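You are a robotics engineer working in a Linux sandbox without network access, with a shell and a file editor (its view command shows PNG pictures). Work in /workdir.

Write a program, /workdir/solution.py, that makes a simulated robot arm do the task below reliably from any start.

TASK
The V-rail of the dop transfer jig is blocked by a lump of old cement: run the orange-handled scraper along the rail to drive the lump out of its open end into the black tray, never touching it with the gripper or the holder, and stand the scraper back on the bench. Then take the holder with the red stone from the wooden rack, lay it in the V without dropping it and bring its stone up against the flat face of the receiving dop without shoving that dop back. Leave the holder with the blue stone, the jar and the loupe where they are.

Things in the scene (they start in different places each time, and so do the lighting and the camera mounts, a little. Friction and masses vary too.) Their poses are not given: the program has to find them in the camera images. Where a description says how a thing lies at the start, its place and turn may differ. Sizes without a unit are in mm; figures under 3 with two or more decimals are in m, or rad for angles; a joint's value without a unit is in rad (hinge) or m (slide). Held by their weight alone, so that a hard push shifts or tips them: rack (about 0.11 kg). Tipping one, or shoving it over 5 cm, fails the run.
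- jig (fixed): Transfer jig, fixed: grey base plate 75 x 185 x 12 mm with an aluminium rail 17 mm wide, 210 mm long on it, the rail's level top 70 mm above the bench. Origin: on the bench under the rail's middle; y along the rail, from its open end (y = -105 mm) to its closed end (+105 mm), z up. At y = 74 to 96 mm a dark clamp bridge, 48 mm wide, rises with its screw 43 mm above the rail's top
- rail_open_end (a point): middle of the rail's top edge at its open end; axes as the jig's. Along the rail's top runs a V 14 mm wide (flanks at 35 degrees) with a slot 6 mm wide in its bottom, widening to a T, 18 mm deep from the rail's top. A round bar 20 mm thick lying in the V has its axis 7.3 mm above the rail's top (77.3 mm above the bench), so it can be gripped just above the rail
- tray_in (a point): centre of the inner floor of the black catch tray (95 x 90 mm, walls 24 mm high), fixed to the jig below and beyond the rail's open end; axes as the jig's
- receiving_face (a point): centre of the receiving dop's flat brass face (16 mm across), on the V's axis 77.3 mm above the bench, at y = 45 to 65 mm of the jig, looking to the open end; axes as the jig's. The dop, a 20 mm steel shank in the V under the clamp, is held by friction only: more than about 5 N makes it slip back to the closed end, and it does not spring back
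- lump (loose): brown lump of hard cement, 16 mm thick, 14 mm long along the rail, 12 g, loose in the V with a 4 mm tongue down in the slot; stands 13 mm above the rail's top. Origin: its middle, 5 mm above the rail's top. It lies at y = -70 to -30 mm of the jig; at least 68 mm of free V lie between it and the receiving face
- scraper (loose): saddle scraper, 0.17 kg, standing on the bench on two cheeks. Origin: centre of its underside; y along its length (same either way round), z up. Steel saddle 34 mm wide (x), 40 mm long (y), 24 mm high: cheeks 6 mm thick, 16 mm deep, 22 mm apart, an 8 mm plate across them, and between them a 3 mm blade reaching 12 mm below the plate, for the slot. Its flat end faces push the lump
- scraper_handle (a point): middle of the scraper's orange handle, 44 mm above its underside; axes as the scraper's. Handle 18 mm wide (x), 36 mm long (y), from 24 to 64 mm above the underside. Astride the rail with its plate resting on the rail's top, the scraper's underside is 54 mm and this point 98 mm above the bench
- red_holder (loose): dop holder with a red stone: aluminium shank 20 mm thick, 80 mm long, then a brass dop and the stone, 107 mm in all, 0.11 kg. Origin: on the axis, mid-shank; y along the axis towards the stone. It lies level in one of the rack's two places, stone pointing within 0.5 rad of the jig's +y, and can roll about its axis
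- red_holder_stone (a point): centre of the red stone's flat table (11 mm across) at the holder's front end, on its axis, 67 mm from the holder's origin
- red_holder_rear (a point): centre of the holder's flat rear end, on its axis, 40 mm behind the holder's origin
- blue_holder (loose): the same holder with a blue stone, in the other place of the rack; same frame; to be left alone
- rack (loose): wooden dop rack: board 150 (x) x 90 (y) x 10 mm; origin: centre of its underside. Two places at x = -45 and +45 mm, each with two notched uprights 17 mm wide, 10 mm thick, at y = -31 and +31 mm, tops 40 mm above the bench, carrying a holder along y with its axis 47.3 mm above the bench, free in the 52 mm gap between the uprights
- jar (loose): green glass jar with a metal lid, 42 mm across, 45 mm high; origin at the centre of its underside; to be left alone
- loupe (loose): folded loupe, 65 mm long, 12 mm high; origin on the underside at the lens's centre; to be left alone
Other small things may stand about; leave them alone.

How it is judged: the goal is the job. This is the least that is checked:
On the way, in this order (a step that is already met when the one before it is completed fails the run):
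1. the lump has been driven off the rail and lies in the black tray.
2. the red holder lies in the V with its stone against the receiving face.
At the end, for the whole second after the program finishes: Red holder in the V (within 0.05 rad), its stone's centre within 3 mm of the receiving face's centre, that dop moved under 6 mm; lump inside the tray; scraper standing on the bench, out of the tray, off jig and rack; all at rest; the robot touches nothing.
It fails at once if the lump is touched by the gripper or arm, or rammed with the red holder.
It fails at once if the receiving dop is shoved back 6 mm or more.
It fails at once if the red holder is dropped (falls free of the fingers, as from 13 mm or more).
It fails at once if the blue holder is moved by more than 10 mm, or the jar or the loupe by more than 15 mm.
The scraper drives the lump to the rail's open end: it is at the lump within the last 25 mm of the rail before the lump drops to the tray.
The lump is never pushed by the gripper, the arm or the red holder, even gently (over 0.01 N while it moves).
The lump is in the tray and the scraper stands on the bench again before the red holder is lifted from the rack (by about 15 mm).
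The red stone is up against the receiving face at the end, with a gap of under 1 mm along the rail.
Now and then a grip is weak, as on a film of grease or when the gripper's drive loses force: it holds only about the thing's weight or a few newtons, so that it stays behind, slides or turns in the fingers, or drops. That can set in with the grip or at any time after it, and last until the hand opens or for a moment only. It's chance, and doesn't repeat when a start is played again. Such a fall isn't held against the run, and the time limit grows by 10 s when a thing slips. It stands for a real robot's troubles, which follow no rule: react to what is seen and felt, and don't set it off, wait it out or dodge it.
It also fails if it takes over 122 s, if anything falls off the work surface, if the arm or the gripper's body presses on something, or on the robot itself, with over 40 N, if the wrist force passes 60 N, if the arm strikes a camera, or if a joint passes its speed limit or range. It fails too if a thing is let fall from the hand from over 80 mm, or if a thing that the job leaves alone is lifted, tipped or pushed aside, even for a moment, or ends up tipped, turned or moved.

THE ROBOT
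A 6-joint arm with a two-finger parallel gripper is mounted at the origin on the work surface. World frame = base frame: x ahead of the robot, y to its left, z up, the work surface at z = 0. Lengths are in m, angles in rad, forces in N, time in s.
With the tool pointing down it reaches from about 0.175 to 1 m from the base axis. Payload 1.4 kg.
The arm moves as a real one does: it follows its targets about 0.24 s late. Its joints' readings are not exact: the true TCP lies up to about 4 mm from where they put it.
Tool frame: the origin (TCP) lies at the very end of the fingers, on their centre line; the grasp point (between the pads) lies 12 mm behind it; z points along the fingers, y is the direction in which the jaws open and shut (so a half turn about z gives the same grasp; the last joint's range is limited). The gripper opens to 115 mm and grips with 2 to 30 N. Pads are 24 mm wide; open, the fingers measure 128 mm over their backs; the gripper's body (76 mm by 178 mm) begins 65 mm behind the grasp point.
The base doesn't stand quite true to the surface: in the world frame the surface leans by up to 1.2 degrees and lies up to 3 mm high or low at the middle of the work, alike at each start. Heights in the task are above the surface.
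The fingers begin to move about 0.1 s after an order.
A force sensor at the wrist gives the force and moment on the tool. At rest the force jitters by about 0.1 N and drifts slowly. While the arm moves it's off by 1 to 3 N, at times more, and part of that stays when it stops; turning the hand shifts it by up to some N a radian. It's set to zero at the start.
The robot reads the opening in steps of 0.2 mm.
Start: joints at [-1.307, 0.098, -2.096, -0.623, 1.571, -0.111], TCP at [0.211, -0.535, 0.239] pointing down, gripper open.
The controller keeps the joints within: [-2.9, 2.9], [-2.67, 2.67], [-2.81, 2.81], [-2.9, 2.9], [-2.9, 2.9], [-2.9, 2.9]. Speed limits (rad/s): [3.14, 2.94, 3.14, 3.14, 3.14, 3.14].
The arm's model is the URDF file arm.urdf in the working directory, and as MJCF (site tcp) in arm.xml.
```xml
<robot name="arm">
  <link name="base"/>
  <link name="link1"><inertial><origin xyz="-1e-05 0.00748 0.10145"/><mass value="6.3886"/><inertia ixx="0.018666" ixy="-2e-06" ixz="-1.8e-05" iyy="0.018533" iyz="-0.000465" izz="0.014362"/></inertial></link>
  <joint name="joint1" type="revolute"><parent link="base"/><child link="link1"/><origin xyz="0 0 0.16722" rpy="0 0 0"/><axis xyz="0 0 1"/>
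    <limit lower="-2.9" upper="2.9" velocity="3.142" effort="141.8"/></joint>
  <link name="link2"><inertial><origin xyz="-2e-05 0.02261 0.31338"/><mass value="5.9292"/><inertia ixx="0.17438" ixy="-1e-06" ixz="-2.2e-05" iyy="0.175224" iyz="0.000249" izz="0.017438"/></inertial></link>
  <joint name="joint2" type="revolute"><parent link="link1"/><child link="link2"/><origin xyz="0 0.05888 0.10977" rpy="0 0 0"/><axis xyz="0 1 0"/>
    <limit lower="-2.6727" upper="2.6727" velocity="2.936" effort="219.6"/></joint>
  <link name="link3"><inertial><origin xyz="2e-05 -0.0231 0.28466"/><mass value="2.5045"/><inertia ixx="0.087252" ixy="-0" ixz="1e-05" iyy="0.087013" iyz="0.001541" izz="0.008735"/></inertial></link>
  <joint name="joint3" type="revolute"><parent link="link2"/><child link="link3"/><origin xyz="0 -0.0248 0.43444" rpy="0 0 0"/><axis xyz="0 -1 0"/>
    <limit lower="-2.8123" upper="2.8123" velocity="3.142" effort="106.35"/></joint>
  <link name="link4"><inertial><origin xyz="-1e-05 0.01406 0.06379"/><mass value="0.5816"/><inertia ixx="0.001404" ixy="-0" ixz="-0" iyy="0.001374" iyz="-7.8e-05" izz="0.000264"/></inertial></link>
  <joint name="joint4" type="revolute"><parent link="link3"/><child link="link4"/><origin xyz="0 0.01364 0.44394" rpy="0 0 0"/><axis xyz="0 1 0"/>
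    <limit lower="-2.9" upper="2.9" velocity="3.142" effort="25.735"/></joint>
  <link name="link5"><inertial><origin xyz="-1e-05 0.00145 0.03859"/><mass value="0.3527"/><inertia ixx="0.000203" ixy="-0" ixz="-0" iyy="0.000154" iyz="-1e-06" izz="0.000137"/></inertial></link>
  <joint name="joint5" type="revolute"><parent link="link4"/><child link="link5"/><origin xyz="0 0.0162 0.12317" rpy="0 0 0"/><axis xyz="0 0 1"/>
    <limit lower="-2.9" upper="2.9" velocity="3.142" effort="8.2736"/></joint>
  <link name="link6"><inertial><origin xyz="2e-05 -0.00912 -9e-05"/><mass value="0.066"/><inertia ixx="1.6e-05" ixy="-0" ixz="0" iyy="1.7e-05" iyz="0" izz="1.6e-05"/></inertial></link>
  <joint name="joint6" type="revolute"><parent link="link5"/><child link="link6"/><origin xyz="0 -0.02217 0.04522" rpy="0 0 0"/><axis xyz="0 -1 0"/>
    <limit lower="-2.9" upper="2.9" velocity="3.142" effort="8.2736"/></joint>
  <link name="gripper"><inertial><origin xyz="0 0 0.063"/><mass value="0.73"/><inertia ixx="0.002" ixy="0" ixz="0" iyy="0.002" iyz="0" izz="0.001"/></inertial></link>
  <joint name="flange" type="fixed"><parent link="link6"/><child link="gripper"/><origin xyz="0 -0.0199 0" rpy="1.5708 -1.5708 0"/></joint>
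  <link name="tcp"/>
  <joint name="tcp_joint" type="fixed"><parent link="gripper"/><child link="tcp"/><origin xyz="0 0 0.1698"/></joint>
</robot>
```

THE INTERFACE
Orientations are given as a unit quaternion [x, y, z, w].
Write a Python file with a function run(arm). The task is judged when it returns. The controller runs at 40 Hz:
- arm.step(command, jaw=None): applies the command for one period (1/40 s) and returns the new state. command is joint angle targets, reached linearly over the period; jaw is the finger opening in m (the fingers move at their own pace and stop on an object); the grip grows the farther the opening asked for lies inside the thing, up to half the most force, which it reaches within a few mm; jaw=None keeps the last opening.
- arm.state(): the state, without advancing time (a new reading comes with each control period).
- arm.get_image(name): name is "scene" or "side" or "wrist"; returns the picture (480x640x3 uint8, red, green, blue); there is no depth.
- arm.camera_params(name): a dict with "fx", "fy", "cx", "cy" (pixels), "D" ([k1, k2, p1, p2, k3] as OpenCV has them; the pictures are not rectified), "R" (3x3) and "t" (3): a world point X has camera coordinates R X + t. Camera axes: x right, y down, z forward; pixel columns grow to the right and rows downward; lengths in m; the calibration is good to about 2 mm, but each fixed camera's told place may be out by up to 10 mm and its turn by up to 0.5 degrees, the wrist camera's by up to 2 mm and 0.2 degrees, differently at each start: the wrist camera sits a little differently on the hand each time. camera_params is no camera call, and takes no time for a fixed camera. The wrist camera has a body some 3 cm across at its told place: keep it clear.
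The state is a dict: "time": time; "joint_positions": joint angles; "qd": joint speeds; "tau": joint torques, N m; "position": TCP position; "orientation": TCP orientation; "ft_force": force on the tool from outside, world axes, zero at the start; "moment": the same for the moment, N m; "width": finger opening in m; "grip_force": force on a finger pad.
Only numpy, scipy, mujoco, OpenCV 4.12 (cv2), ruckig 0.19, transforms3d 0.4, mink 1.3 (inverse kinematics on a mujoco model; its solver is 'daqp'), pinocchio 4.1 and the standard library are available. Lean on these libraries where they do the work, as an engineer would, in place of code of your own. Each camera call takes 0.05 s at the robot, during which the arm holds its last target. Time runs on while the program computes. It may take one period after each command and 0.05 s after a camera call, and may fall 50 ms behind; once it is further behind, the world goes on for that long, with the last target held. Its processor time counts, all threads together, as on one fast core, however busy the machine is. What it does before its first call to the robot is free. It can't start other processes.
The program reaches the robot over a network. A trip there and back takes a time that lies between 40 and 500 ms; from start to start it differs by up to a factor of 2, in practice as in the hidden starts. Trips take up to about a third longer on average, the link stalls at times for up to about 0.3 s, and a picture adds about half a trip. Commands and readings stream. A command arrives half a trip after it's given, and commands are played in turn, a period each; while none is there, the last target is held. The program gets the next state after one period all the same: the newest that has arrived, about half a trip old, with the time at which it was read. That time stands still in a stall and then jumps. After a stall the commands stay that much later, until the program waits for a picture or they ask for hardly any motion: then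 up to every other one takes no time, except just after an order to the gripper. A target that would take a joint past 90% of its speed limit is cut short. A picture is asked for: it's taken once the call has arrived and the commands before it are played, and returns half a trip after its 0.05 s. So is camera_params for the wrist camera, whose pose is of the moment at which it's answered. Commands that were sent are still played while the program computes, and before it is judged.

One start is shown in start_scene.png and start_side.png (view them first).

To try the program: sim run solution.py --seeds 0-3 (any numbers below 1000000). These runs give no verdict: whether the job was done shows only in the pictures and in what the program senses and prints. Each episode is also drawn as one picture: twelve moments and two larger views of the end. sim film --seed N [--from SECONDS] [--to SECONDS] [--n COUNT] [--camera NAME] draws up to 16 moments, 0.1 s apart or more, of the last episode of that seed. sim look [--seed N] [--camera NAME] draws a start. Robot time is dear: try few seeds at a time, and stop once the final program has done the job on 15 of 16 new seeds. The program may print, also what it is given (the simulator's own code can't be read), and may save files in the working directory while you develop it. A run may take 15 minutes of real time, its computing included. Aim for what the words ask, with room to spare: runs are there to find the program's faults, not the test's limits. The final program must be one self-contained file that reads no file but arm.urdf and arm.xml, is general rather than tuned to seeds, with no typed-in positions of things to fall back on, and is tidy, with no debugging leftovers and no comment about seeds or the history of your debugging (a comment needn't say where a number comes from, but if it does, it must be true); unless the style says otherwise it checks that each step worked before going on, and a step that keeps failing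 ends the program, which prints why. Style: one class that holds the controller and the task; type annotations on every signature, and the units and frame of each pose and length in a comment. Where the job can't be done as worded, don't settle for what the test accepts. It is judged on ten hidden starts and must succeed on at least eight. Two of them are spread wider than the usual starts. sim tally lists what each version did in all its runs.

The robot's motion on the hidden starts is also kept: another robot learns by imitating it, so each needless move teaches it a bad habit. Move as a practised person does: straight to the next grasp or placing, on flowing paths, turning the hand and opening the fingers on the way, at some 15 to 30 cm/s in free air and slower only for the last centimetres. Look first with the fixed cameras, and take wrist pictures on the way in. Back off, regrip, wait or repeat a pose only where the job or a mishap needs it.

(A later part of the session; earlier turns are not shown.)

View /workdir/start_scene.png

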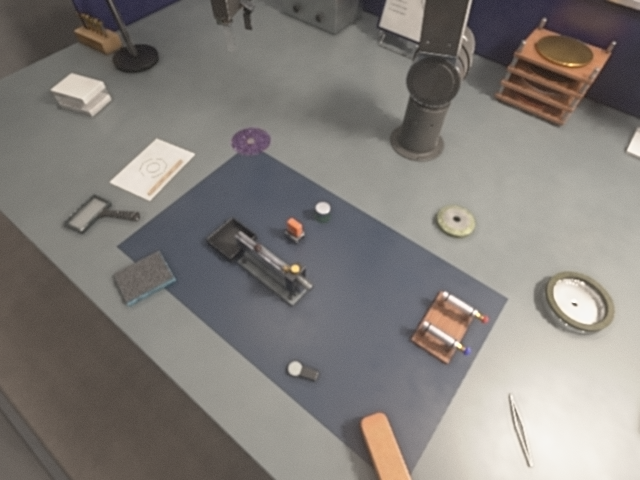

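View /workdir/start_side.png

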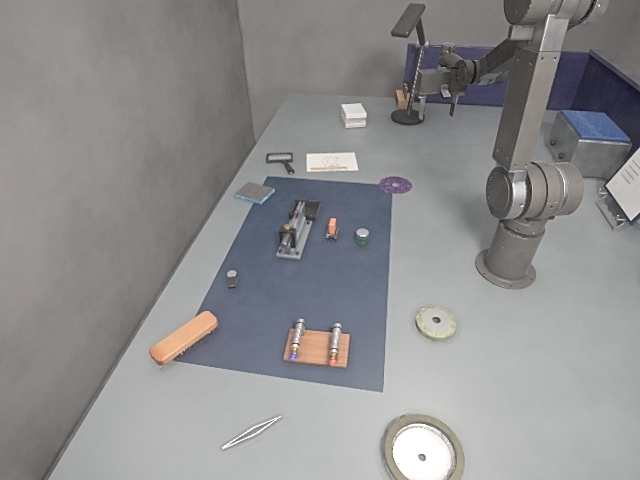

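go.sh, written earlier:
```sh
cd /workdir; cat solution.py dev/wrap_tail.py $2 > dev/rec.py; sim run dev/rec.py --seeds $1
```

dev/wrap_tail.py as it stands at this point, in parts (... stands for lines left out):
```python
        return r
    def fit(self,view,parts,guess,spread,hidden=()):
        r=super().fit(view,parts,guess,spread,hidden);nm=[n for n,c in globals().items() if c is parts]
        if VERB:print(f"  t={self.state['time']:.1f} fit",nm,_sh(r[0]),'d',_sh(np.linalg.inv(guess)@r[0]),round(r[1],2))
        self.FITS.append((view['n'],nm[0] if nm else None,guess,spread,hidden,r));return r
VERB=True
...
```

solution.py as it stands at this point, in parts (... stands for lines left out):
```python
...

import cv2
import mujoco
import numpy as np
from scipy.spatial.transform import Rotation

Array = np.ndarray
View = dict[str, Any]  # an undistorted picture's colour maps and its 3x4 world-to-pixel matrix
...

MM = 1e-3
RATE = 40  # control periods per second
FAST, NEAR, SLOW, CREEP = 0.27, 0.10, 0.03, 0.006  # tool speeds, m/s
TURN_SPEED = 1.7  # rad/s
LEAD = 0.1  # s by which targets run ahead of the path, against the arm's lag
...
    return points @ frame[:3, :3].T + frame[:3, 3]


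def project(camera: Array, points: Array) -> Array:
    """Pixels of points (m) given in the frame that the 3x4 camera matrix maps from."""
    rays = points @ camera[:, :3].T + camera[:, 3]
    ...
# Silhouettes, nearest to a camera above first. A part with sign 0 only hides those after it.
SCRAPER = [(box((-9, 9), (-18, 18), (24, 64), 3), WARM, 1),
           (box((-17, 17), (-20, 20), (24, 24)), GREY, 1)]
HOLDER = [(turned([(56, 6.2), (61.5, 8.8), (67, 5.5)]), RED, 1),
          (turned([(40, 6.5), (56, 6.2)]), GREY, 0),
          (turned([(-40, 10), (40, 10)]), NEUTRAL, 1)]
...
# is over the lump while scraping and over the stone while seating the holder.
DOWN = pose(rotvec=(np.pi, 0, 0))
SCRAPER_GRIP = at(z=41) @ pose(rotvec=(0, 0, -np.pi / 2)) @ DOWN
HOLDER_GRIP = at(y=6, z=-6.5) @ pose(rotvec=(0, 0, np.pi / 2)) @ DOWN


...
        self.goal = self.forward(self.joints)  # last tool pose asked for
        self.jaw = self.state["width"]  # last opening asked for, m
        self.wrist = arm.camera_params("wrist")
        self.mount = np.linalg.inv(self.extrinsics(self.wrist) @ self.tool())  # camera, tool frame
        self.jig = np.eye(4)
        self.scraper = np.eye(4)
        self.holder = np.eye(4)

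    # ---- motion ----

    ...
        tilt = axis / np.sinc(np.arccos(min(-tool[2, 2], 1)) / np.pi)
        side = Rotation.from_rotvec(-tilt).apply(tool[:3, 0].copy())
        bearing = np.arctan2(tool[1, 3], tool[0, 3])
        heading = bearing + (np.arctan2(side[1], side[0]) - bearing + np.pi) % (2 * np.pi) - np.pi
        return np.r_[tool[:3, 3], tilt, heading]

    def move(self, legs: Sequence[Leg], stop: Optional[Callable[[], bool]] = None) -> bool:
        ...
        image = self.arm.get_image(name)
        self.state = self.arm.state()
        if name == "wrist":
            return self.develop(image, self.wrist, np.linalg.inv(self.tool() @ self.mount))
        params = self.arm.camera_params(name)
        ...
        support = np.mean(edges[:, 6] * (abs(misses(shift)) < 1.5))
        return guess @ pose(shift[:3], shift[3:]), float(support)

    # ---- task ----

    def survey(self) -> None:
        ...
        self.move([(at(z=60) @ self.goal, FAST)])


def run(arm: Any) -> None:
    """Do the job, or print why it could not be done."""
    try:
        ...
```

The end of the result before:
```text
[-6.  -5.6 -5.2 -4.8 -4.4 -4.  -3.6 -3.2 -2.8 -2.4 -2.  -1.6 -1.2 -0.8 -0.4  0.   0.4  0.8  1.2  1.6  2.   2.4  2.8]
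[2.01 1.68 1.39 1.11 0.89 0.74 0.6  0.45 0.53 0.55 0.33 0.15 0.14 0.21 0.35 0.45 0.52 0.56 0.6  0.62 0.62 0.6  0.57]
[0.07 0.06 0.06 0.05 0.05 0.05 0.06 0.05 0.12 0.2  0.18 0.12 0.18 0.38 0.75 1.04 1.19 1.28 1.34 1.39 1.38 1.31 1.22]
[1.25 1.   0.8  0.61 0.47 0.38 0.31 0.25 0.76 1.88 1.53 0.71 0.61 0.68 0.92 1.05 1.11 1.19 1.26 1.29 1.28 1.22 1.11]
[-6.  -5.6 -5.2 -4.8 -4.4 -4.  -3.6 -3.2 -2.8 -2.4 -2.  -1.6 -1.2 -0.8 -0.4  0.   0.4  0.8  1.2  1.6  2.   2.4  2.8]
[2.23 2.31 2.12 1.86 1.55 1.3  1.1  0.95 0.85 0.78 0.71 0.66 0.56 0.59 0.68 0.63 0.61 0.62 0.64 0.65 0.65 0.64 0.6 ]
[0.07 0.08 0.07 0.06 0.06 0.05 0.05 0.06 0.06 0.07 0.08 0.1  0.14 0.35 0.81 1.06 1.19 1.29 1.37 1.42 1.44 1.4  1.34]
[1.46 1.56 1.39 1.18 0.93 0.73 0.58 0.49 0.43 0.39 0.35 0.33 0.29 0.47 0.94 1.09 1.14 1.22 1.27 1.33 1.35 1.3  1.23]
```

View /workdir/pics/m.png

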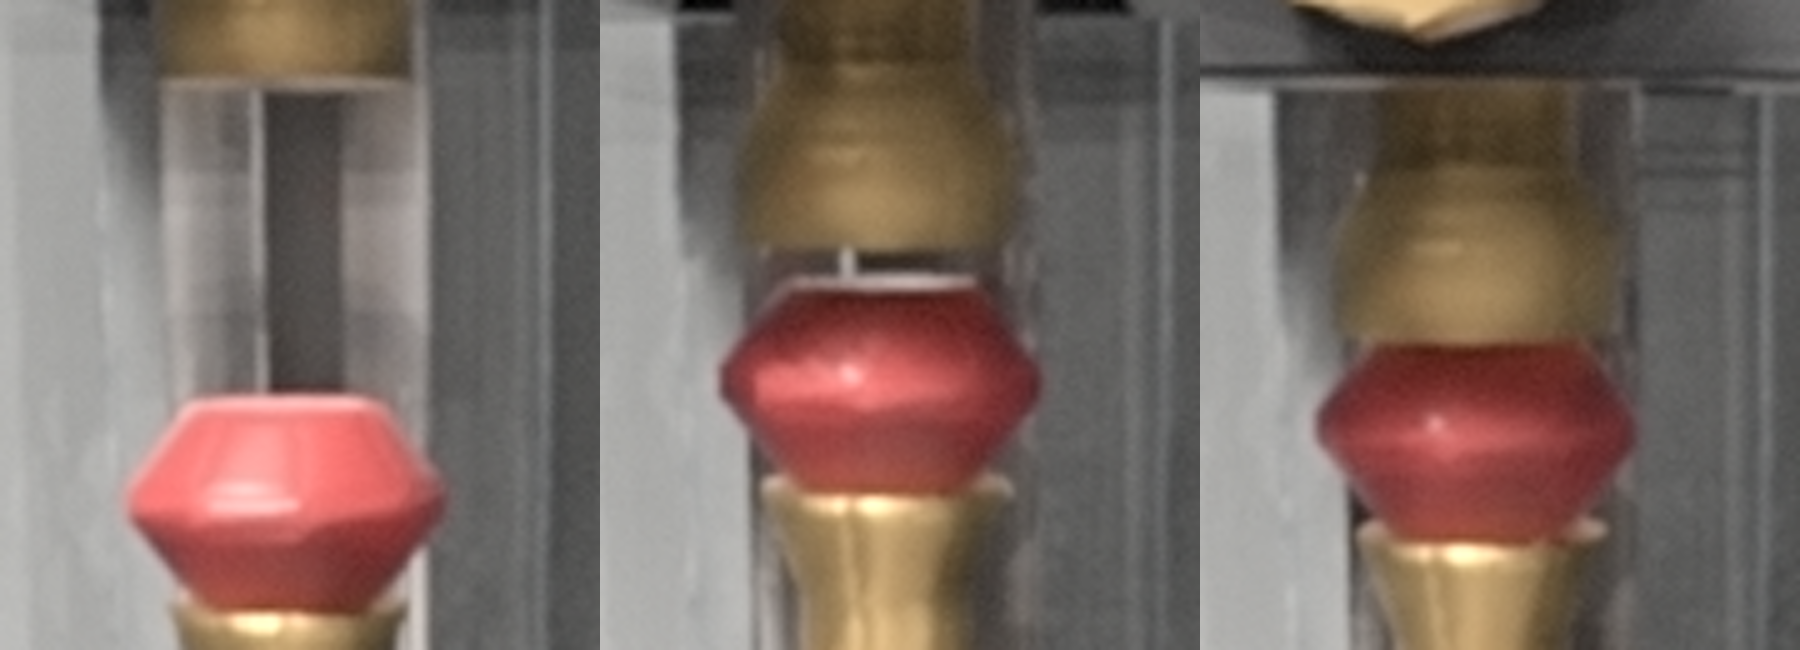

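```bash
cd /workdir; python - <<'E'
s=open('solution.py').read()
a=s.index("    # ---- task ----");b=s.index("def run(arm")
s=s[:a]+'''    def survey(self, views: Sequence[View], thing: str, turns: Sequence[float]) -> Array:
        """Rough pose of the scraper or the holder anywhere in reach, from the fixed cameras.

        turns: those to try about the jig's z axis (degrees).
        """
        cues, height = (SCRAPER_FAR, 0) if thing == "scraper" else (HOLDER_CUES, 47.3)
        found, score = self.search(views, cues, self.jig @ at(z=height), (450, 600), turns, 4, 8)
        self.require(score > 0.25, f"the fixed cameras do not show the {thing}")
        return found

    def see_scraper(self, view: View, guess: Array, fallen: bool) -> Optional[Array]:
        """Pose of the scraper in a wrist picture: near guess, or anywhere in view if fallen."""
        centre = self.level(guess, 0)
        starts = [centre, centre @ at(z=54)] if fallen else [centre]
        reach, cell, lean = ((140, 140), 3, 5) if fallen else ((40, 40), 1.5, 0.5)
        fits = [self.fit(view, SCRAPER, self.search([view], SCRAPER_CLOSE, start, reach,
                                                    range(-90, 90, 12), cell)[0],
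                         (5, 5, 8, lean, lean, 8)) for start in starts]
        found, support = max(fits, key=lambda fitted: fitted[1])
        return found if support > 0.5 else None

    def see_holder(self, view: View, guess: Array, fallen: bool) -> Optional[Array]:
        """Pose of the red holder in a wrist picture: near guess, or anywhere in view if fallen."""
        if fallen:
            guess, _ = self.search([view], HOLDER_CUES, self.level(guess, 35), (170, 170), range(0, 360, 10), 4)
        fits = []
        for height in (10, 28, 47.3, 77.3) if fallen else (47.3,):
            start, score = self.search([view], HOLDER_CUES, self.level(guess, height), (36, 36),
                                       range(-20, 21, 4), 1.5)
            found, support = self.fit(view, HOLDER, start, (5, 5, 8, 8 if fallen else 0.5, 0.1, 5))
            fits.append((found, support * (score > 0.5)))
        found, support = max(fits, key=lambda fitted: fitted[1])
        if support < 0.35:
            return None
        # The rack's wide board tells the height better than the holder's own outline does.
        shanks = [carry(found @ at(x=x), SHANK) for x in (-90, 0, 90)]
        rack, support = max((self.fit(view, RACK, self.level(found, 0) @ at(x=x), (5, 5, 5, .5, .5, 3), shanks)
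                             for x in (-45, 45)), key=lambda fitted: fitted[1])
        rise = 47.3 - between(rack, found)[2]
        if support > 0.5 and abs(rise) < 5:
            found, _ = self.fit(view, HOLDER, found @ at(z=rise), (3, 3, .2, .5, .1, 2))
        return found

    def see_held(self, view: View, parts: Sequence[Part], grip: Array) -> Array:
        """Pose of the thing in the fingers, which may have slid or turned from the grip meant."""
        meant = self.tool() @ inverse(grip)
        firm, support = self.fit(view, parts, meant, (2, 3, 1, .3, .1, .3))
        slips = [self.tool() @ pose((0, 0, slide * MM), (0, turn, 0)) @ inverse(grip)
                 for slide, turn in ((0, 0), (8, 0), (16, 0), (0, .25), (0, -.25), (0, .5), (0, -.5))]
        loose, better = max((self.fit(view, parts, slip, (2, 6, 5, 8, .1, .3)) for slip in slips),
                            key=lambda fitted: fitted[1])
        return loose if better > support + 0.12 else firm

    def see_face(self, view: View) -> Array:
        """Pose of the receiving face, with the jig's axes."""
        rough, score = self.search([view], DOP_CUES, self.jig @ at(y=56, z=77.3), (1, 15), [0], 0.5)
        self.require(score > 0.3, "the receiving dop is not in the picture")
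        return self.fit(view, DOP, rough, (1, 3, .1, .01, .01, .01), [carry(self.jig, CLAMP)])[0]

    # ---- handling ----

    @staticmethod
    def require(condition: bool, trouble: str) -> None:
        """End the program, for the reason given, unless the condition holds."""
        if not condition:
            raise RuntimeError(trouble)

    def level(self, thing: Array, height: float) -> Array:
        """A pose turned parallel to the bench, which the jig stands on, at height (mm) above it."""
        x, y, _ = between(self.jig, thing)
        axes = self.jig[:3, :3].T @ thing[:3, :3]
        turn = np.arctan2(axes[1, 0] - axes[0, 1], axes[0, 0] + axes[1, 1])
        return self.jig @ at(x, y, height) @ pose(rotvec=(0, 0, turn))

    def holding(self) -> bool:
        """Whether the fingers' opening is that of the thing they were closed on."""
        return abs(self.state["width"] - self.thickness) < 2.5 * MM

    def grasp(self, thickness: float) -> bool:
        """Close on a thing of the given thickness (m). True if the grip is firm."""
        self.wait(0.15)
        self.thickness, self.jaw = thickness, thickness - 8 * MM
        self.wait(1.8, lambda: self.state["grip_force"] > FIRM or self.state["width"] < thickness - 4 * MM)
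        return self.holding() and self.state["grip_force"] > FIRM

    def release(self) -> None:
        """Open the fingers clear of the thing."""
        self.jaw = self.thickness + 20 * MM
        self.wait(0.3)

    def pick(self, thing: str, guess: Array, fallen: bool) -> Array:
        """Find the scraper or the holder near the pose guess and grip it. Returns its pose."""
        see, grip, thickness = ((self.see_scraper, SCRAPER_GRIP, 18 * MM) if thing == "scraper"
                                else (self.see_holder, HOLDER_GRIP, 20 * MM))
        for _ in range(TRIES):
            self.jaw = 90 * MM if fallen else OPEN
            hover = self.level(guess, 0) @ at(z=180 if fallen else 116) @ at(z=-grip[2, 3] / MM) @ grip @ at(x=-14)
            self.move(self.over(hover, 0.15 if thing == "holder" else 0))
            found = see(self.look(), guess, fallen)
            if found is None:
                if fallen:
                    guess = self.survey([self.look("scene"), self.look("side")], thing, range(0, 360, 15))
                fallen = True
                continue
            guess, self.jaw = found, OPEN
            target = found @ grip
            reached = self.move([(target @ at(z=-40), FAST * 0.6), (target, NEAR)], self.force_over(12))
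            if reached and self.grasp(thickness):
                return found
            self.release()
        raise RuntimeError(f"could not get hold of the {thing}")

    def convey(self, target: Array, height: float) -> bool:
        """Lift the thing held and take it to a tool pose, crossing at world height (m) or more.

        False if it slipped: it has then fallen, or has been put back because the grip went weak.
        """
        start = self.goal

        def slipping() -> bool:
            near = np.linalg.norm((self.tool() - start)[:2, 3]) < 15 * MM
            return not self.holding() or (near and self.state["grip_force"] < FIRM)

        if self.move([(at(z=12) @ start, NEAR / 2)] + self.over(target, height), slipping):
            return True
        if self.holding():
            self.move(self.over(at(z=15) @ start, 0) + [(start, NEAR / 2)])
        return False

    def feel(self, legs: Sequence[Leg], way: Array, force: float) -> bool:
        """Follow legs until something resists by force (N) against the world direction way."""
        rest = self.state["ft_force"] @ way
        return not self.move(legs, lambda: rest - self.state["ft_force"] @ way > force)

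    def lower(self, target: Array, doubt: float) -> bool:
        """Lower the thing held until it is borne, near a tool pose whose height is known to doubt
        (mm), and take the load off it again. False if it met nothing."""
        up = self.jig[:3, 2]
        touched = self.feel([(pose(up * 7 * MM) @ target, NEAR), (pose(up * doubt * MM) @ target, SLOW * 0.7),
                             (pose(up * -(doubt + 3) * MM) @ target, CREEP)], -up, 2.5)
        self.move([(pose(up * ((self.tool() - target)[:3, 3] @ up + 0.15 * MM)) @ target, NEAR)])
        return touched

    # ---- task ----

    def scrape(self) -> bool:
        """Drive the lump off the rail with the scraper in hand. True if it lies in the tray."""
        view = self.look()
        if not self.holding():
            return False
        held = self.see_held(view, SCRAPER, SCRAPER_GRIP)
        # The fingers centre the handle: what is seen of it to one side is the camera mount's error.
        aside = at(y=-between(self.tool(), held)[1])
        self.mount = aside @ self.mount
        view["camera"] = view["camera"] @ self.tool() @ inverse(self.tool() @ aside)
        held = self.tool() @ aside @ inverse(self.tool()) @ held
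        grip = inverse(held) @ self.tool()

        rough, _ = self.search([view], JIG_CLOSE, self.jig, (35, 35), range(-10, 11, 2), 1.5)
        self.jig, support = self.fit(view, JIG, rough, (5, 5, 6, .7, .7, 3), [carry(held, SADDLE)])
        self.require(support > 0.4, "the jig does not fit the wrist picture")
        lump, score = self.search([view], LUMP_CUES, self.jig @ at(y=-65, z=78), (2, 45), [0], 1)
        if score > 0.35:
            behind = between(self.jig, lump)[1] + 40  # mm along the rail, 13 mm clear of the lump
            stroke = [(behind, 90, NEAR), (behind, 74, NEAR / 2), (behind, 57, SLOW),
                      (min(behind, -72), 57, NEAR * 0.6), (-87, 57, SLOW)]
            if not self.move([(self.jig @ at(y=y, z=z) @ grip, speed) for y, z, speed in stroke],
                             self.force_over(8)):
                self.move([(self.tool(), NEAR)])
            view = self.look()
        on_rail = self.search([view], LUMP_CUES, self.jig @ at(y=-65, z=78), (2, 45), [0], 1)[1]
        in_tray = self.search([view], LUMP_CUES, self.jig @ at(y=-135, z=12), (42, 40), [0], 1.5)[1]
        print("lump", on_rail, in_tray)
        return in_tray > 0.35

    def clear_rail(self, scraper: Array) -> None:
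        """Fetch the scraper from about the given pose, scrape, and stand it back where it was."""
        home = self.pick("scraper", scraper, False)
        cleared = False
        for _ in range(2 * TRIES):
            grip = SCRAPER_GRIP
            if not cleared:
                if self.convey(self.jig @ at(y=5, z=105) @ grip, 0.14):
                    cleared = self.scrape()
                    if self.holding():
                        continue
            elif self.convey(home @ at(z=25) @ grip, 0.135):
                self.lower(home @ grip, 0.6)
                self.release()
                scraper = self.see_scraper(self.look(), home, False)
                if scraper is not None and np.linalg.norm(between(home, scraper)) < 15:
                    return
            self.release()
            self.pick("scraper", self.tool() @ inverse(grip), True)
        raise RuntimeError("could not stand the scraper back" if cleared else "the lump is not in the tray")

    def lay_holder(self) -> bool:
        """Lay the holder in hand in the V, close the gap and let go. True if it is seen seated."""
        view = self.look()
        if not self.holding():
            return False
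        held = self.see_held(view, HOLDER, HOLDER_GRIP)
        grip = inverse(held) @ self.tool()
        self.jig, _ = self.fit(view, JIG, self.jig, (3, 3, 1.5, .3, .3, .5), [carry(held, SHANK)])
        face, gap = self.see_face(view), 2.5  # mm from the stone to the face
        self.lower(face @ at(y=-67 - gap) @ grip, 1.2)
        along = self.jig[:3, 1]
        for _ in range(TRIES):
            start = self.goal
            felt = self.feel([(pose(along * max(gap - 0.7, 0) * MM) @ start, 3 * CREEP),
                              (pose(along * (gap + 1.5) * MM) @ start, 0.7 * CREEP)], along, 1.5)
            self.release()
            view = self.look()
            face = self.see_face(view)
            rough, score = self.search([view], HOLDER_CUES, face @ at(y=-77), (2, 14), [0], 1)
            holder, support = self.fit(view, HOLDER, rough, (1, 3, .2, .1, .1, .3))
            gap = -between(face, holder @ at(y=67))[1]
            print("gap", gap, felt, between(self.jig, face))
            if score < 0.3 or support < 0.2:
                return False
            if gap < 0.6:
                return True
            self.grasp(20 * MM)
        raise RuntimeError("the stone does not stay against the receiving face")

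    def seat_holder(self, holder: Array) -> None:
        """Fetch the red holder from about the given pose and seat it in the V."""
        for attempt in range(TRIES):
            self.pick("holder", holder, attempt > 0)
            if self.convey(self.jig @ at(y=-26, z=97) @ HOLDER_GRIP, 0.135) and self.lay_holder():
                self.move([(at(z=15) @ self.goal, NEAR), (at(z=80) @ self.goal, FAST)])
                return
            self.release()
            holder = self.tool() @ inverse(HOLDER_GRIP)
        raise RuntimeError("could not seat the red holder")

    def execute(self) -> None:
        """The whole job."""
        views = [self.look("scene"), self.look("side")]
        self.jig, _ = self.search(views, JIG_FAR, at(x=550), (300, 300), range(-60, 61, 8), 5, 6)
        self.jig, score = self.search(views, JIG_FAR, self.jig, (20, 20), range(-8, 9, 2), 3, 6)
        self.require(score > 0.3, "the fixed cameras do not show the jig")
        scraper = self.survey(views, "scraper", [0])
        holder = self.survey(views, "holder", range(-36, 37, 9))
        self.clear_rail(scraper)
        self.seat_holder(holder)


'''+s[b:]
s=s.replace("""        self.scraper = np.eye(4)
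        self.holder = np.eye(4)
""","""        self.thickness = 0.0  # of the thing last gripped, m
""")
s=s.replace("FAST, NEAR, SLOW, CREEP = 0.27, 0.10, 0.03, 0.006","FAST, NEAR, SLOW, CREEP = 0.27, 0.10, 0.03, 0.0015").replace("TRIES = 4\n","OPEN = 46 * MM  # of the fingers on the way to a grasp\nFIRM = 8  # N on a pad; less is a weak grip\nTRIES = 4\n")
s=s.replace('''def project(''','''def between(frame: Array, thing: Array) -> Array:
    """Position (mm) of the pose thing in the given frame; both are poses in the same parent."""
    return (inverse(frame) @ thing)[:3, 3] / MM


def project(''').replace("import numpy as np\n","import numpy as np\nfrom numpy.linalg import inv as inverse\n").replace("np.linalg.inv(","inverse(")
a=s.index("HOLDER = [");b=s.index("CLAMP = ")
s=s[:a]+'''HOLDER = [(turned([(51, 5.3), (56, 7.1)]), YELLOW, 1),
          (turned([(56, 6), (61, 9), (67, 5.5)]), RED, 1),
          (turned([(40, 6.5), (51, 5.3)]), GREY, 0),
          (turned([(-40, 10), (40, 10)]), NEUTRAL, 1)]
RACK = [(box((-75, 75), (-45, 45), (0, 10), 1), WARM, 1)]
SADDLE = box((-17, 17), (-20, 20), (0, 64))  # all round the scraper
SHANK = turned([(-40, 10), (67, 10)])  # all round a holder
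'''+s[b:]
s=s.replace("at(y=6, z=-6.5)","at(y=9, z=-8)")
s=s.replace("""        heading = bearing + (np.arctan2(side[1], side[0]) - bearing + np.pi) % (2 * np.pi) - np.pi
        return np.r_[tool[:3, 3], tilt, heading]""","""        twist = (np.arctan2(side[1], side[0]) - bearing + np.pi) % (2 * np.pi) - np.pi
        return np.r_[tool[:3, 3], tilt, bearing + np.clip(twist, -2.75, 2.75)]""")
open('solution.py','w').write(s)
s=open('dev/wrap_tail.py').read()
s=s.replace("if VERB:print(f\"  t={self.state['time']:.1f} fit\"","if VERB and spread!=(2, 6, 5, 8, .1, .3):print(f\"  t={self.state['time']:.1f} fit\"")
s=s.replace("VERB=True","""    def see_held(self,view,parts,grip):
        n=len(self.FITS);r=super().see_held(view,parts,grip);print('  held',_sh(grip@np.linalg.inv(self.tool())@r),[round(f[5][1],2) for f in self.FITS[n:]],_sh(grip@np.linalg.inv(self.tool())@self.FITS[n+1][5][0]))
        self.FITS[n:]=[f for f in self.FITS[n:] if f[5][0] is r];return r
    def feel(self,legs,way,force):
        r=super().feel(legs,way,force);print(f"  t={self.state['time']:.1f} feel",r,'left to go',round((legs[-1][0]-self.tool())[:3,3]@way*1e3,2));return r
    def convey(self,*a):
        r=super().convey(*a)
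        if not r:print(f"  t={self.state['time']:.1f} SLIP in convey",self.state['width'],self.state['grip_force'])
        return r
    def grasp(self,*a):
        r=super().grasp(*a)
        if not r:print(f"  t={self.state['time']:.1f} BAD grasp",self.state['width'],self.state['grip_force'])
        return r
VERB=True""")
open('dev/wrap_tail.py','w').write(s)
E
bash dev/go.sh 0-2
```

```text
seed 0: ran (50.36 s, 0.42 s of it while the program computed)
  peaks (forces smoothed over 0.04 s; joint_speed as a share of its limit): {'wrist_N': 24.75, 'joint_speed': 0.48}
  printed:
      t=1.6 search ['JIG_FAR'] [586.3, 2.5, 0.0, -12.0, 0.0, 0.0] 0.58
      t=1.6 search ['JIG_FAR'] [583.4, 3.3, 0.0, -16.0, 0.0, 0.0] 0.64
      t=1.6 search ['SCRAPER_FAR'] [545.9, -214.8, 0.0, -16.0, 0.0, 0.0] 0.67
      t=1.6 search ['HOLDER_CUES'] [450.9, 237.2, 47.3, -7.0, 0.0, 0.0] 0.73
      t=5.6 search ['SCRAPER_CLOSE'] [554.4, -228.9, 0.0, 26.0, 0.0, 0.0] 0.86
      t=5.6 fit ['SCRAPER'] [554.5, -228.8, 1.7, 22.2, -0.0, -0.0] d [0.1, 0.1, 1.7, -3.8, -0.0, -0.0] 0.98
      t=11.2 fit ['SCRAPER'] [585.2, 9.5, 104.9, -16.0, 0.0, -0.0] d [0.0, 1.4, -0.0, -0.0, -0.0, -0.0] 0.69
      held [0.0, 1.4, -0.0, -0.0, -0.0, -0.0] [0.69, 0.69, 0.68, 0.27, 0.46, 0.4, 0.51, 0.55] [0.0, 1.9, -1.2, -0.0, 0.0, 0.3]
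      t=11.2 search ['JIG_CLOSE'] [596.4, 6.7, 0.0, -12.0, 0.0, 0.0] 0.76
      t=11.2 fit ['JIG'] [597.2, 7.3, 1.5, -12.0, 0.2, -0.0] d [0.7, 0.8, 1.5, -0.0, 0.2, -0.0] 0.72
      t=11.2 search ['LUMP_CUES'] [588.7, -38.9, 79.5, -12.0, 0.2, -0.0] 0.7
      t=15.6 search ['LUMP_CUES'] [578.5, -86.8, 79.5, -12.0, 0.2, -0.0] 0.81
      t=15.6 search ['LUMP_CUES'] [567.0, -135.0, 13.6, -12.0, 0.2, -0.0] 0.67
    lump 0.8065193295478821 0.6696745157241821
      t=19.2 feel True left to go 4.04
      t=20.8 search ['SCRAPER_CLOSE'] [554.5, -228.8, 1.6, 16.2, 0.2, 0.1] 0.89
      t=20.8 fit ['SCRAPER'] [554.6, -227.5, 0.0, 21.9, 0.1, 0.1] d [0.4, 1.2, -1.5, 5.7, -0.1, -0.0] 0.9
      t=25.2 search ['HOLDER_CUES'] [456.9, 236.5, 49.4, -7.0, 0.2, -0.0] 0.94
      t=25.2 fit ['HOLDER'] [456.8, 234.9, 51.4, -6.6, 0.2, -0.0] d [0.0, -1.6, 2.0, 0.4, 0.0, -0.0] 0.77
      t=25.2 fit ['RACK'] [412.3, 241.2, 2.5, -6.4, 0.2, -0.0] d [0.3, 1.2, 0.3, 0.2, -0.0, -0.0] 0.27
      t=25.2 fit ['RACK'] [501.8, 231.4, 3.8, -6.3, 0.1, 0.0] d [0.4, 1.6, 1.8, 0.2, -0.1, 0.0] 1.0
      t=25.2 fit ['HOLDER'] [456.7, 234.8, 51.2, -6.5, 0.2, -0.1] d [-0.0, -0.1, 0.0, 0.0, -0.0, -0.0] 0.77
      t=31.1 fit ['HOLDER'] [592.2, -18.4, 98.7, -12.0, 0.2, -0.0] d [0.1, -0.2, 0.1, -0.0, 0.0, 0.0] 0.43
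      held [0.1, -0.2, 0.1, -0.0, 0.0, 0.0] [0.43, 0.46, 0.41, 0.3, 0.18, 0.43, 0.15, 0.21] [0.4, -0.1, 0.9, -0.0, 0.0, 1.4]
      t=31.1 fit ['JIG'] [596.7, 7.4, 1.4, -12.0, 0.2, -0.1] d [-0.5, -0.0, -0.1, 0.0, 0.0, -0.0] 0.98
      t=31.1 search ['DOP_CUES'] [610.1, 66.5, 78.6, -12.0, 0.2, -0.1] 0.76
      t=31.1 fit ['DOP'] [609.7, 65.1, 78.6, -12.0, 0.2, -0.1] d [-0.1, -1.5, 0.0, 0.0, 0.0, -0.0] 0.45
      t=32.6 feel True left to go 7.04
      t=35.6 feel True left to go 1.45
      t=36.6 search ['DOP_CUES'] [610.1, 66.5, 78.6, -12.0, 0.2, -0.1] 0.82
      t=36.6 fit ['DOP'] [609.6, 65.1, 78.6, -12.0, 0.2, -0.1] d [-0.2, -1.4, 0.0, 0.0, 0.0, 0.0] 0.34
      t=36.6 search ['HOLDER_CUES'] [595.5, -1.4, 78.7, -12.0, 0.2, -0.1] 0.64
      t=36.6 fit ['HOLDER'] [595.3, -1.0, 78.7, -12.0, 0.2, -0.1] d [-0.2, 0.3, 0.0, 0.0, -0.0, -0.0] 0.25
    gap 0.6862726205620617 True [ 0.26985543 59.05299057 77.30029461]
      t=40.2 feel False left to go 0.32
      t=41.2 search ['DOP_CUES'] [610.1, 66.5, 78.6, -12.0, 0.2, -0.1] 0.82
      t=41.2 fit ['DOP'] [609.8, 65.1, 78.6, -12.0, 0.2, -0.1] d [0.0, -1.4, 0.0, 0.0, -0.0, 0.0] 0.33
      t=41.2 search ['HOLDER_CUES'] [595.7, -1.4, 78.7, -12.0, 0.2, -0.1] 0.63
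      t=41.2 fit ['HOLDER'] [595.6, -2.8, 78.7, -12.0, 0.2, -0.1] d [0.2, -1.5, 0.0, -0.0, 0.0, -0.0] 0.21
    gap 2.4612929465444298 False [ 0.5267321  59.12231854 77.30010041]
      t=43.0 feel True left to go 3.76
      t=44.2 search ['DOP_CUES'] [610.2, 67.0, 78.6, -12.0, 0.2, -0.1] 0.82
      t=44.2 fit ['DOP'] [609.8, 65.7, 78.6, -12.0, 0.2, -0.1] d [-0.2, -1.4, 0.0, 0.0, 0.0, 0.0] 0.4
      t=44.2 search ['HOLDER_CUES'] [595.6, -0.8, 78.7, -12.0, 0.2, -0.1] 0.64
      t=44.2 fit ['HOLDER'] [595.5, -0.5, 78.7, -12.0, 0.2, -0.1] d [-0.2, 0.3, 0.0, 0.0, 0.0, -0.0] 0.24
    gap 0.6529652675828779 True [ 0.33123355 59.6256998  77.30039591]
      t=46.6 feel True left to go 2.08
      t=47.6 search ['DOP_CUES'] [610.2, 67.0, 78.6, -12.0, 0.2, -0.1] 0.82
      t=47.6 fit ['DOP'] [609.8, 65.8, 78.6, -12.0, 0.2, -0.1] d [-0.1, -1.2, 0.0, 0.0, 0.0, 0.0] 0.4
      t=47.6 search ['HOLDER_CUES'] [595.7, -0.7, 78.7, -12.0, 0.2, -0.1] 0.64
      t=47.6 fit ['HOLDER'] [595.5, -0.1, 78.7, -11.9, 0.2, -0.1] d [-0.4, 0.5, -0.0, 0.0, 0.0, -0.0] 0.25
    gap 0.5205592270909332 True [ 0.37735886 59.79978403 77.30031176]
    key 84242
seed 1: ran (59.71 s, 0.87 s of it while the program computed)
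  peaks (forces smoothed over 0.04 s; joint_speed as a share of its limit): {'wrist_N': 39.56, 'joint_speed': 0.33}
  printed:
      t=1.5 search ['JIG_FAR'] [522.5, 81.1, 0.0, 12.0, 0.0, 0.0] 0.74
      t=1.5 search ['JIG_FAR'] [522.5, 81.1, 0.0, 12.0, 0.0, 0.0] 0.72
      t=1.5 search ['SCRAPER_FAR'] [484.0, -237.9, 0.0, 12.0, 0.0, 0.0] 0.62
      t=1.5 search ['HOLDER_CUES'] [436.9, 349.1, 47.3, 12.0, 0.0, 0.0] 0.83
      t=5.2 search ['SCRAPER_CLOSE'] [484.7, -245.5, 0.0, -6.0, 0.0, 0.0] 0.88
      t=5.2 fit ['SCRAPER'] [485.3, -246.9, 4.4, -3.7, 0.0, -0.0] d [0.7, -1.3, 4.4, 2.3, 0.0, -0.0] 0.94
      t=11.0 fit ['SCRAPER'] [523.2, 86.1, 105.1, 12.0, 0.0, 0.0] d [1.7, -0.2, 0.1, -0.0, 0.0, 0.0] 0.86
      held [1.7, -0.2, 0.1, -0.0, 0.0, 0.0] [0.86, 0.86, 0.87, 0.7, 0.76, 0.51, 0.69, 0.44] [1.6, -0.1, 1.0, -0.0, 0.0, 0.7]
      t=11.0 search ['JIG_CLOSE'] [520.7, 91.4, 0.0, 10.0, 0.0, 0.0] 0.72
      t=11.0 fit ['JIG'] [518.0, 92.2, 4.2, 11.6, 0.3, 0.1] d [-2.5, 1.3, 4.2, 1.6, 0.3, 0.1] 0.75
      t=11.0 search ['LUMP_CUES'] [527.1, 55.2, 82.1, 11.6, 0.3, 0.1] 0.49
      t=15.4 search ['LUMP_CUES'] [538.7, -1.6, 82.1, 11.6, 0.3, 0.1] 0.87
      t=15.4 search ['LUMP_CUES'] [544.6, -44.8, 16.0, 11.6, 0.3, 0.1] 0.55
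    lump 0.8666258454322815 0.5504430532455444
      t=19.4 feel True left to go 4.07
      t=20.9 search ['SCRAPER_CLOSE'] [485.4, -248.4, 4.4, 2.3, 0.3, 0.0] 0.89
      t=20.9 fit ['SCRAPER'] [486.2, -247.6, 4.9, -3.5, 0.3, -0.1] d [0.8, 0.7, 0.6, -5.8, -0.0, -0.0] 0.9
      t=25.5 search ['HOLDER_CUES'] [434.7, 354.9, 51.9, 8.0, 0.3, 0.0] 0.92
      t=25.5 fit ['HOLDER'] [433.1, 353.2, 51.4, 7.6, 0.3, 0.0] d [-1.8, -1.4, -0.5, -0.4, -0.0, 0.0] 0.68
      t=25.5 fit ['RACK'] [388.7, 346.3, 1.3, 7.4, 0.4, 0.1] d [0.4, -1.0, -3.6, -0.2, 0.0, 0.0] 0.99
      t=25.5 fit ['RACK'] [476.4, 357.8, 1.0, 7.4, 0.3, 0.1] d [-1.1, -1.3, -3.4, -0.2, -0.0, 0.0] 0.3
      t=25.5 fit ['HOLDER'] [430.0, 352.8, 48.4, 6.3, 0.3, 0.0] d [-3.1, 0.0, 0.0, -1.3, -0.0, -0.0] 0.36
      t=31.6 fit ['HOLDER'] [523.6, 65.8, 101.2, 11.6, 0.3, 0.1] d [-0.5, -0.8, 0.0, 0.0, 0.0, -0.0] 0.37
      held [-0.5, -0.8, 0.0, 0.0, 0.0, -0.0] [0.37, 0.43, 0.31, 0.3, 0.26, 0.27, 0.15, 0.29] [-0.9, -0.8, 0.4, 0.0, 0.0, -2.0]
      t=31.6 fit ['JIG'] [517.9, 92.2, 3.8, 11.5, 0.3, 0.0] d [-0.2, -0.0, -0.4, -0.0, -0.0, -0.0] 0.99
      t=31.6 search ['DOP_CUES'] [508.7, 141.8, 81.1, 11.5, 0.3, 0.0] 0.6
      t=31.6 fit ['DOP'] [508.7, 140.8, 81.1, 11.5, 0.3, 0.0] d [-0.2, -1.0, 0.0, 0.0, 0.0, 0.0] 0.32
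      t=34.9 feel True left to go 2.61
      t=36.3 feel True left to go 3.99
      t=37.2 search ['DOP_CUES'] [508.2, 141.7, 81.1, 11.5, 0.3, 0.0] 0.72
      t=37.2 fit ['DOP'] [508.1, 141.4, 81.1, 11.5, 0.3, 0.0] d [-0.2, -0.3, 0.0, 0.0, -0.0, 0.0] 0.44
      t=37.2 search ['HOLDER_CUES'] [521.9, 73.8, 81.1, 11.5, 0.3, 0.0] 0.68
      t=37.2 fit ['HOLDER'] [521.4, 74.6, 81.1, 11.5, 0.3, 0.0] d [-0.3, 1.0, 0.0, 0.0, 0.0, 0.0] 0.23
    gap 1.0298963414082374 True [-0.19162666 50.21742591 77.30021865]
      t=39.4 feel True left to go 1.82
      t=40.5 search ['DOP_CUES'] [508.7, 141.8, 81.1, 11.5, 0.3, 0.0] 0.71
      t=40.5 fit ['DOP'] [508.7, 141.4, 81.1, 11.5, 0.3, 0.0] d [-0.1, -0.4, 0.0, 0.0, -0.0, 0.0] 0.41
      t=40.5 search ['HOLDER_CUES'] [522.3, 74.7, 81.1, 11.5, 0.3, 0.0] 0.68
      t=40.5 fit ['HOLDER'] [521.5, 75.1, 81.1, 11.6, 0.3, 0.0] d [-0.7, 0.6, 0.0, 0.1, 0.0, 0.0] 0.2
    gap 0.4496580961654076 True [ 0.42818147 50.07860852 77.30015116]
      t=42.8 search ['HOLDER_CUES'] [519.7, 68.9, 38.8, 11.6, 0.3, 0.0] 0.56
      t=42.8 search ['HOLDER_CUES'] [519.6, 68.8, 13.8, 11.6, 0.3, 0.0] 0.54
      t=42.8 fit ['HOLDER'] [518.1, 70.3, 13.0, 10.1, 0.3, -0.3] d [-1.1, 1.8, -0.7, -1.4, -0.0, -0.4] 0.42
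      t=42.8 search ['HOLDER_CUES'] [520.8, 70.6, 31.8, 11.6, 0.3, 0.0] 0.57
      t=42.8 fit ['HOLDER'] [518.3, 71.1, 32.4, 10.6, 0.3, -1.0] d [-2.4, 0.9, 0.6, -1.0, -0.0, -1.0] 0.41
      t=42.8 search ['HOLDER_CUES'] [522.1, 72.4, 51.1, 11.6, 0.3, 0.0] 0.59
      t=42.8 fit ['HOLDER'] [518.5, 72.6, 51.8, 10.5, 0.3, 0.5] d [-3.5, 1.0, 0.7, -1.0, 0.0, 0.5] 0.49
      t=42.8 search ['HOLDER_CUES'] [523.4, 74.2, 81.0, 11.6, 0.3, 0.0] 0.62
      t=42.8 fit ['HOLDER'] [519.1, 73.4, 81.3, 10.5, 0.3, -0.3] d [-4.4, 0.1, 0.2, -1.0, -0.0, -0.3] 0.44
      t=42.8 fit ['RACK'] [474.0, 64.4, 4.0, 10.5, 0.3, 0.0] d [-0.0, 0.0, -0.0, 0.0, 0.0, 0.0] 0.0
      t=42.8 fit ['RACK'] [562.5, 80.8, 3.5, 10.5, 0.3, 0.0] d [-0.0, 0.0, -0.0, -0.0, 0.0, -0.0] 0.0
      t=47.9 fit ['HOLDER'] [522.7, 66.5, 101.0, 11.5, 0.3, 0.0] d [-1.0, -0.1, 0.0, 0.0, 0.0, -0.0] 0.31
      held [-1.0, -0.1, 0.0, 0.0, 0.0, -0.0] [0.31, 0.31, 0.4, 0.42, 0.24, 0.38, 0.24, 0.38] [-0.4, -0.7, -0.3, 0.0, 0.0, -1.7]
      t=47.9 fit ['JIG'] [518.0, 92.2, 3.8, 11.5, 0.3, 0.0] d [0.1, 0.0, 0.0, -0.0, -0.0, -0.0] 1.0
      t=47.9 search ['DOP_CUES'] [508.8, 141.3, 81.1, 11.5, 0.3, 0.0] 0.6
      t=47.9 fit ['DOP'] [508.9, 140.7, 81.1, 11.5, 0.3, 0.0] d [-0.1, -0.6, -0.0, 0.0, 0.0, 0.0] 0.3
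      t=51.5 feel True left to go 2.14
      t=53.0 feel True left to go 3.98
      t=54.2 search ['DOP_CUES'] [508.2, 141.7, 81.1, 11.5, 0.3, 0.0] 0.73
      t=54.2 fit ['DOP'] [508.1, 141.4, 81.1, 11.5, 0.3, 0.0] d [-0.2, -0.3, 0.0, 0.0, -0.0, 0.0] 0.5
      t=54.2 search ['HOLDER_CUES'] [521.8, 73.8, 81.1, 11.5, 0.3, 0.0] 0.68
      t=54.2 fit ['HOLDER'] [521.4, 73.1, 81.1, 11.6, 0.3, 0.0] d [-0.6, -0.6, 0.0, 0.0, 0.0, 0.0] 0.21
    gap 2.6066609174820523 True [-0.22990339 50.21280555 77.30060285]
      t=56.0 feel True left to go 3.76
      t=57.0 search ['DOP_CUES'] [508.1, 142.2, 81.1, 11.5, 0.3, 0.0] 0.73
      t=57.0 fit ['DOP'] [508.0, 141.9, 81.1, 11.5, 0.3, 0.0] d [-0.2, -0.2, 0.0, 0.0, -0.0, 0.0] 0.46
      t=57.0 search ['HOLDER_CUES'] [521.6, 75.3, 81.1, 11.5, 0.3, 0.0] 0.68
      t=57.0 fit ['HOLDER'] [521.2, 76.1, 81.1, 11.5, 0.3, 0.0] d [-0.2, 0.9, 0.0, 0.0, 0.0, 0.0] 0.22
    gap 0.14735699711337924 True [-0.18474341 50.75565928 77.3001779 ]
    key 94649
seed 2: ran (36.47 s, 0.59 s of it while the program computed)
  peaks (forces smoothed over 0.04 s; joint_speed as a share of its limit): {'wrist_N': 23.26, 'joint_speed': 0.43}
  printed:
      t=1.0 search ['JIG_FAR'] [595.2, 92.6, 0.0, -12.0, 0.0, 0.0] 0.58
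      t=1.0 search ['JIG_FAR'] [595.2, 92.6, 0.0, -14.0, 0.0, 0.0] 0.59
      t=1.0 search ['SCRAPER_FAR'] [418.8, -168.5, 0.0, -14.0, 0.0, 0.0] 0.7
      t=1.0 search ['HOLDER_CUES'] [589.2, 296.5, 47.3, 13.0, 0.0, 0.0] 0.75
      t=4.5 search ['SCRAPER_CLOSE'] [408.2, -193.3, 0.0, -20.0, 0.0, 0.0] 0.96
      t=4.5 fit ['SCRAPER'] [407.9, -193.5, -0.3, -14.8, -0.1, -0.1] d [-0.2, -0.3, -0.3, 5.2, -0.1, -0.1] 0.96
      t=10.1 fit ['SCRAPER'] [597.0, 98.5, 105.0, -14.0, 0.0, -0.0] d [0.4, 1.2, -0.0, -0.0, 0.0, -0.0] 0.72
      held [0.4, 1.2, -0.0, -0.0, 0.0, -0.0] [0.72, 0.75, 0.46, 0.4, 0.33, 0.4, 0.33, 0.56] [0.4, 1.8, -0.8, -0.0, 0.0, 0.5]
      t=10.1 search ['JIG_CLOSE'] [593.0, 88.4, 0.0, -10.0, 0.0, 0.0] 0.74
      t=10.1 fit ['JIG'] [593.4, 89.3, 1.0, -10.3, 0.3, -0.0] d [0.3, 1.0, 1.0, -0.3, 0.3, -0.0] 0.72
      t=10.1 search ['LUMP_CUES'] [583.2, 25.2, 79.1, -10.3, 0.3, -0.0] 0.75
      t=14.0 search ['LUMP_CUES'] [577.7, -5.3, 79.1, -10.3, 0.3, -0.0] 0.83
      t=14.0 search ['LUMP_CUES'] [564.2, -80.7, 13.1, -10.3, 0.3, -0.0] 0.64
    lump 0.8288151025772095 0.6381735801696777
      t=17.8 feel True left to go 3.97
      t=19.3 search ['SCRAPER_CLOSE'] [407.4, -194.9, 1.9, -20.8, 0.3, -0.1] 0.93
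      t=19.3 fit ['SCRAPER'] [408.5, -192.6, -1.1, -14.5, 0.2, -0.1] d [0.2, 2.5, -3.0, 6.3, -0.1, -0.0] 0.92
      t=23.6 search ['HOLDER_CUES'] [587.7, 290.0, 48.4, 13.0, 0.3, 0.1] 0.93
      t=23.6 fit ['HOLDER'] [588.3, 290.1, 50.9, 13.1, 0.3, 0.1] d [0.7, 0.0, 2.5, 0.1, 0.0, -0.0] 0.71
      t=23.6 fit ['RACK'] [545.0, 276.3, 0.6, 12.9, 0.3, 0.1] d [-0.1, -3.7, -0.7, -0.3, -0.0, 0.0] 0.99
      t=23.6 fit ['RACK'] [632.3, 296.4, 0.4, 12.9, 0.3, 0.1] d [-0.5, -4.0, -0.4, -0.2, -0.0, 0.0] 0.28
      t=23.6 fit ['HOLDER'] [588.3, 290.1, 47.7, 13.3, 0.3, 0.1] d [-0.1, -0.1, 0.0, 0.2, 0.0, 0.0] 0.64
      t=28.7 fit ['HOLDER'] [589.7, 63.4, 98.9, -10.3, 0.2, -0.0] d [0.2, -0.4, 0.1, -0.0, -0.0, 0.0] 0.42
      held [0.2, -0.4, 0.1, -0.0, -0.0, 0.0] [0.42, 0.37, 0.41, 0.24, 0.22, 0.4, 0.15, 0.29] [0.3, -0.4, -0.6, -0.0, -0.0, -2.2]
      t=28.7 fit ['JIG'] [594.0, 89.2, 0.9, -10.2, 0.3, -0.1] d [0.6, 0.0, -0.1, 0.1, -0.0, -0.0] 0.99
      t=28.7 search ['DOP_CUES'] [603.9, 142.4, 78.1, -10.2, 0.3, -0.1] 0.73
      t=28.7 fit ['DOP'] [603.5, 140.7, 78.1, -10.2, 0.3, -0.1] d [-0.1, -1.7, 0.0, 0.0, 0.0, 0.0] 0.37
      t=29.9 feel True left to go 7.12
      t=33.0 feel True left to go 1.27
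      t=33.9 search ['DOP_CUES'] [603.9, 142.4, 78.1, -10.2, 0.3, -0.1] 0.79
      t=33.9 fit ['DOP'] [603.3, 141.3, 78.1, -10.2, 0.3, -0.1] d [-0.4, -1.2, 0.0, 0.0, 0.0, 0.0] 0.49
      t=33.9 search ['HOLDER_CUES'] [591.3, 74.3, 78.2, -10.2, 0.3, -0.1] 0.65
      t=33.9 fit ['HOLDER'] [591.4, 75.3, 78.2, -10.2, 0.3, -0.1] d [-0.0, 1.0, 0.0, 0.0, 0.0, -0.0] 0.25
    gap -0.004866764022726233 True [-0.37143786 52.77076414 77.30044267]
    key 69693
seed 0 drawn, picture: /workdir/pics/film_29_0.png
seed 1 drawn, picture: /workdir/pics/film_29_1.png
seed 2 drawn, picture: /workdir/pics/film_29_2.png
3 run
```

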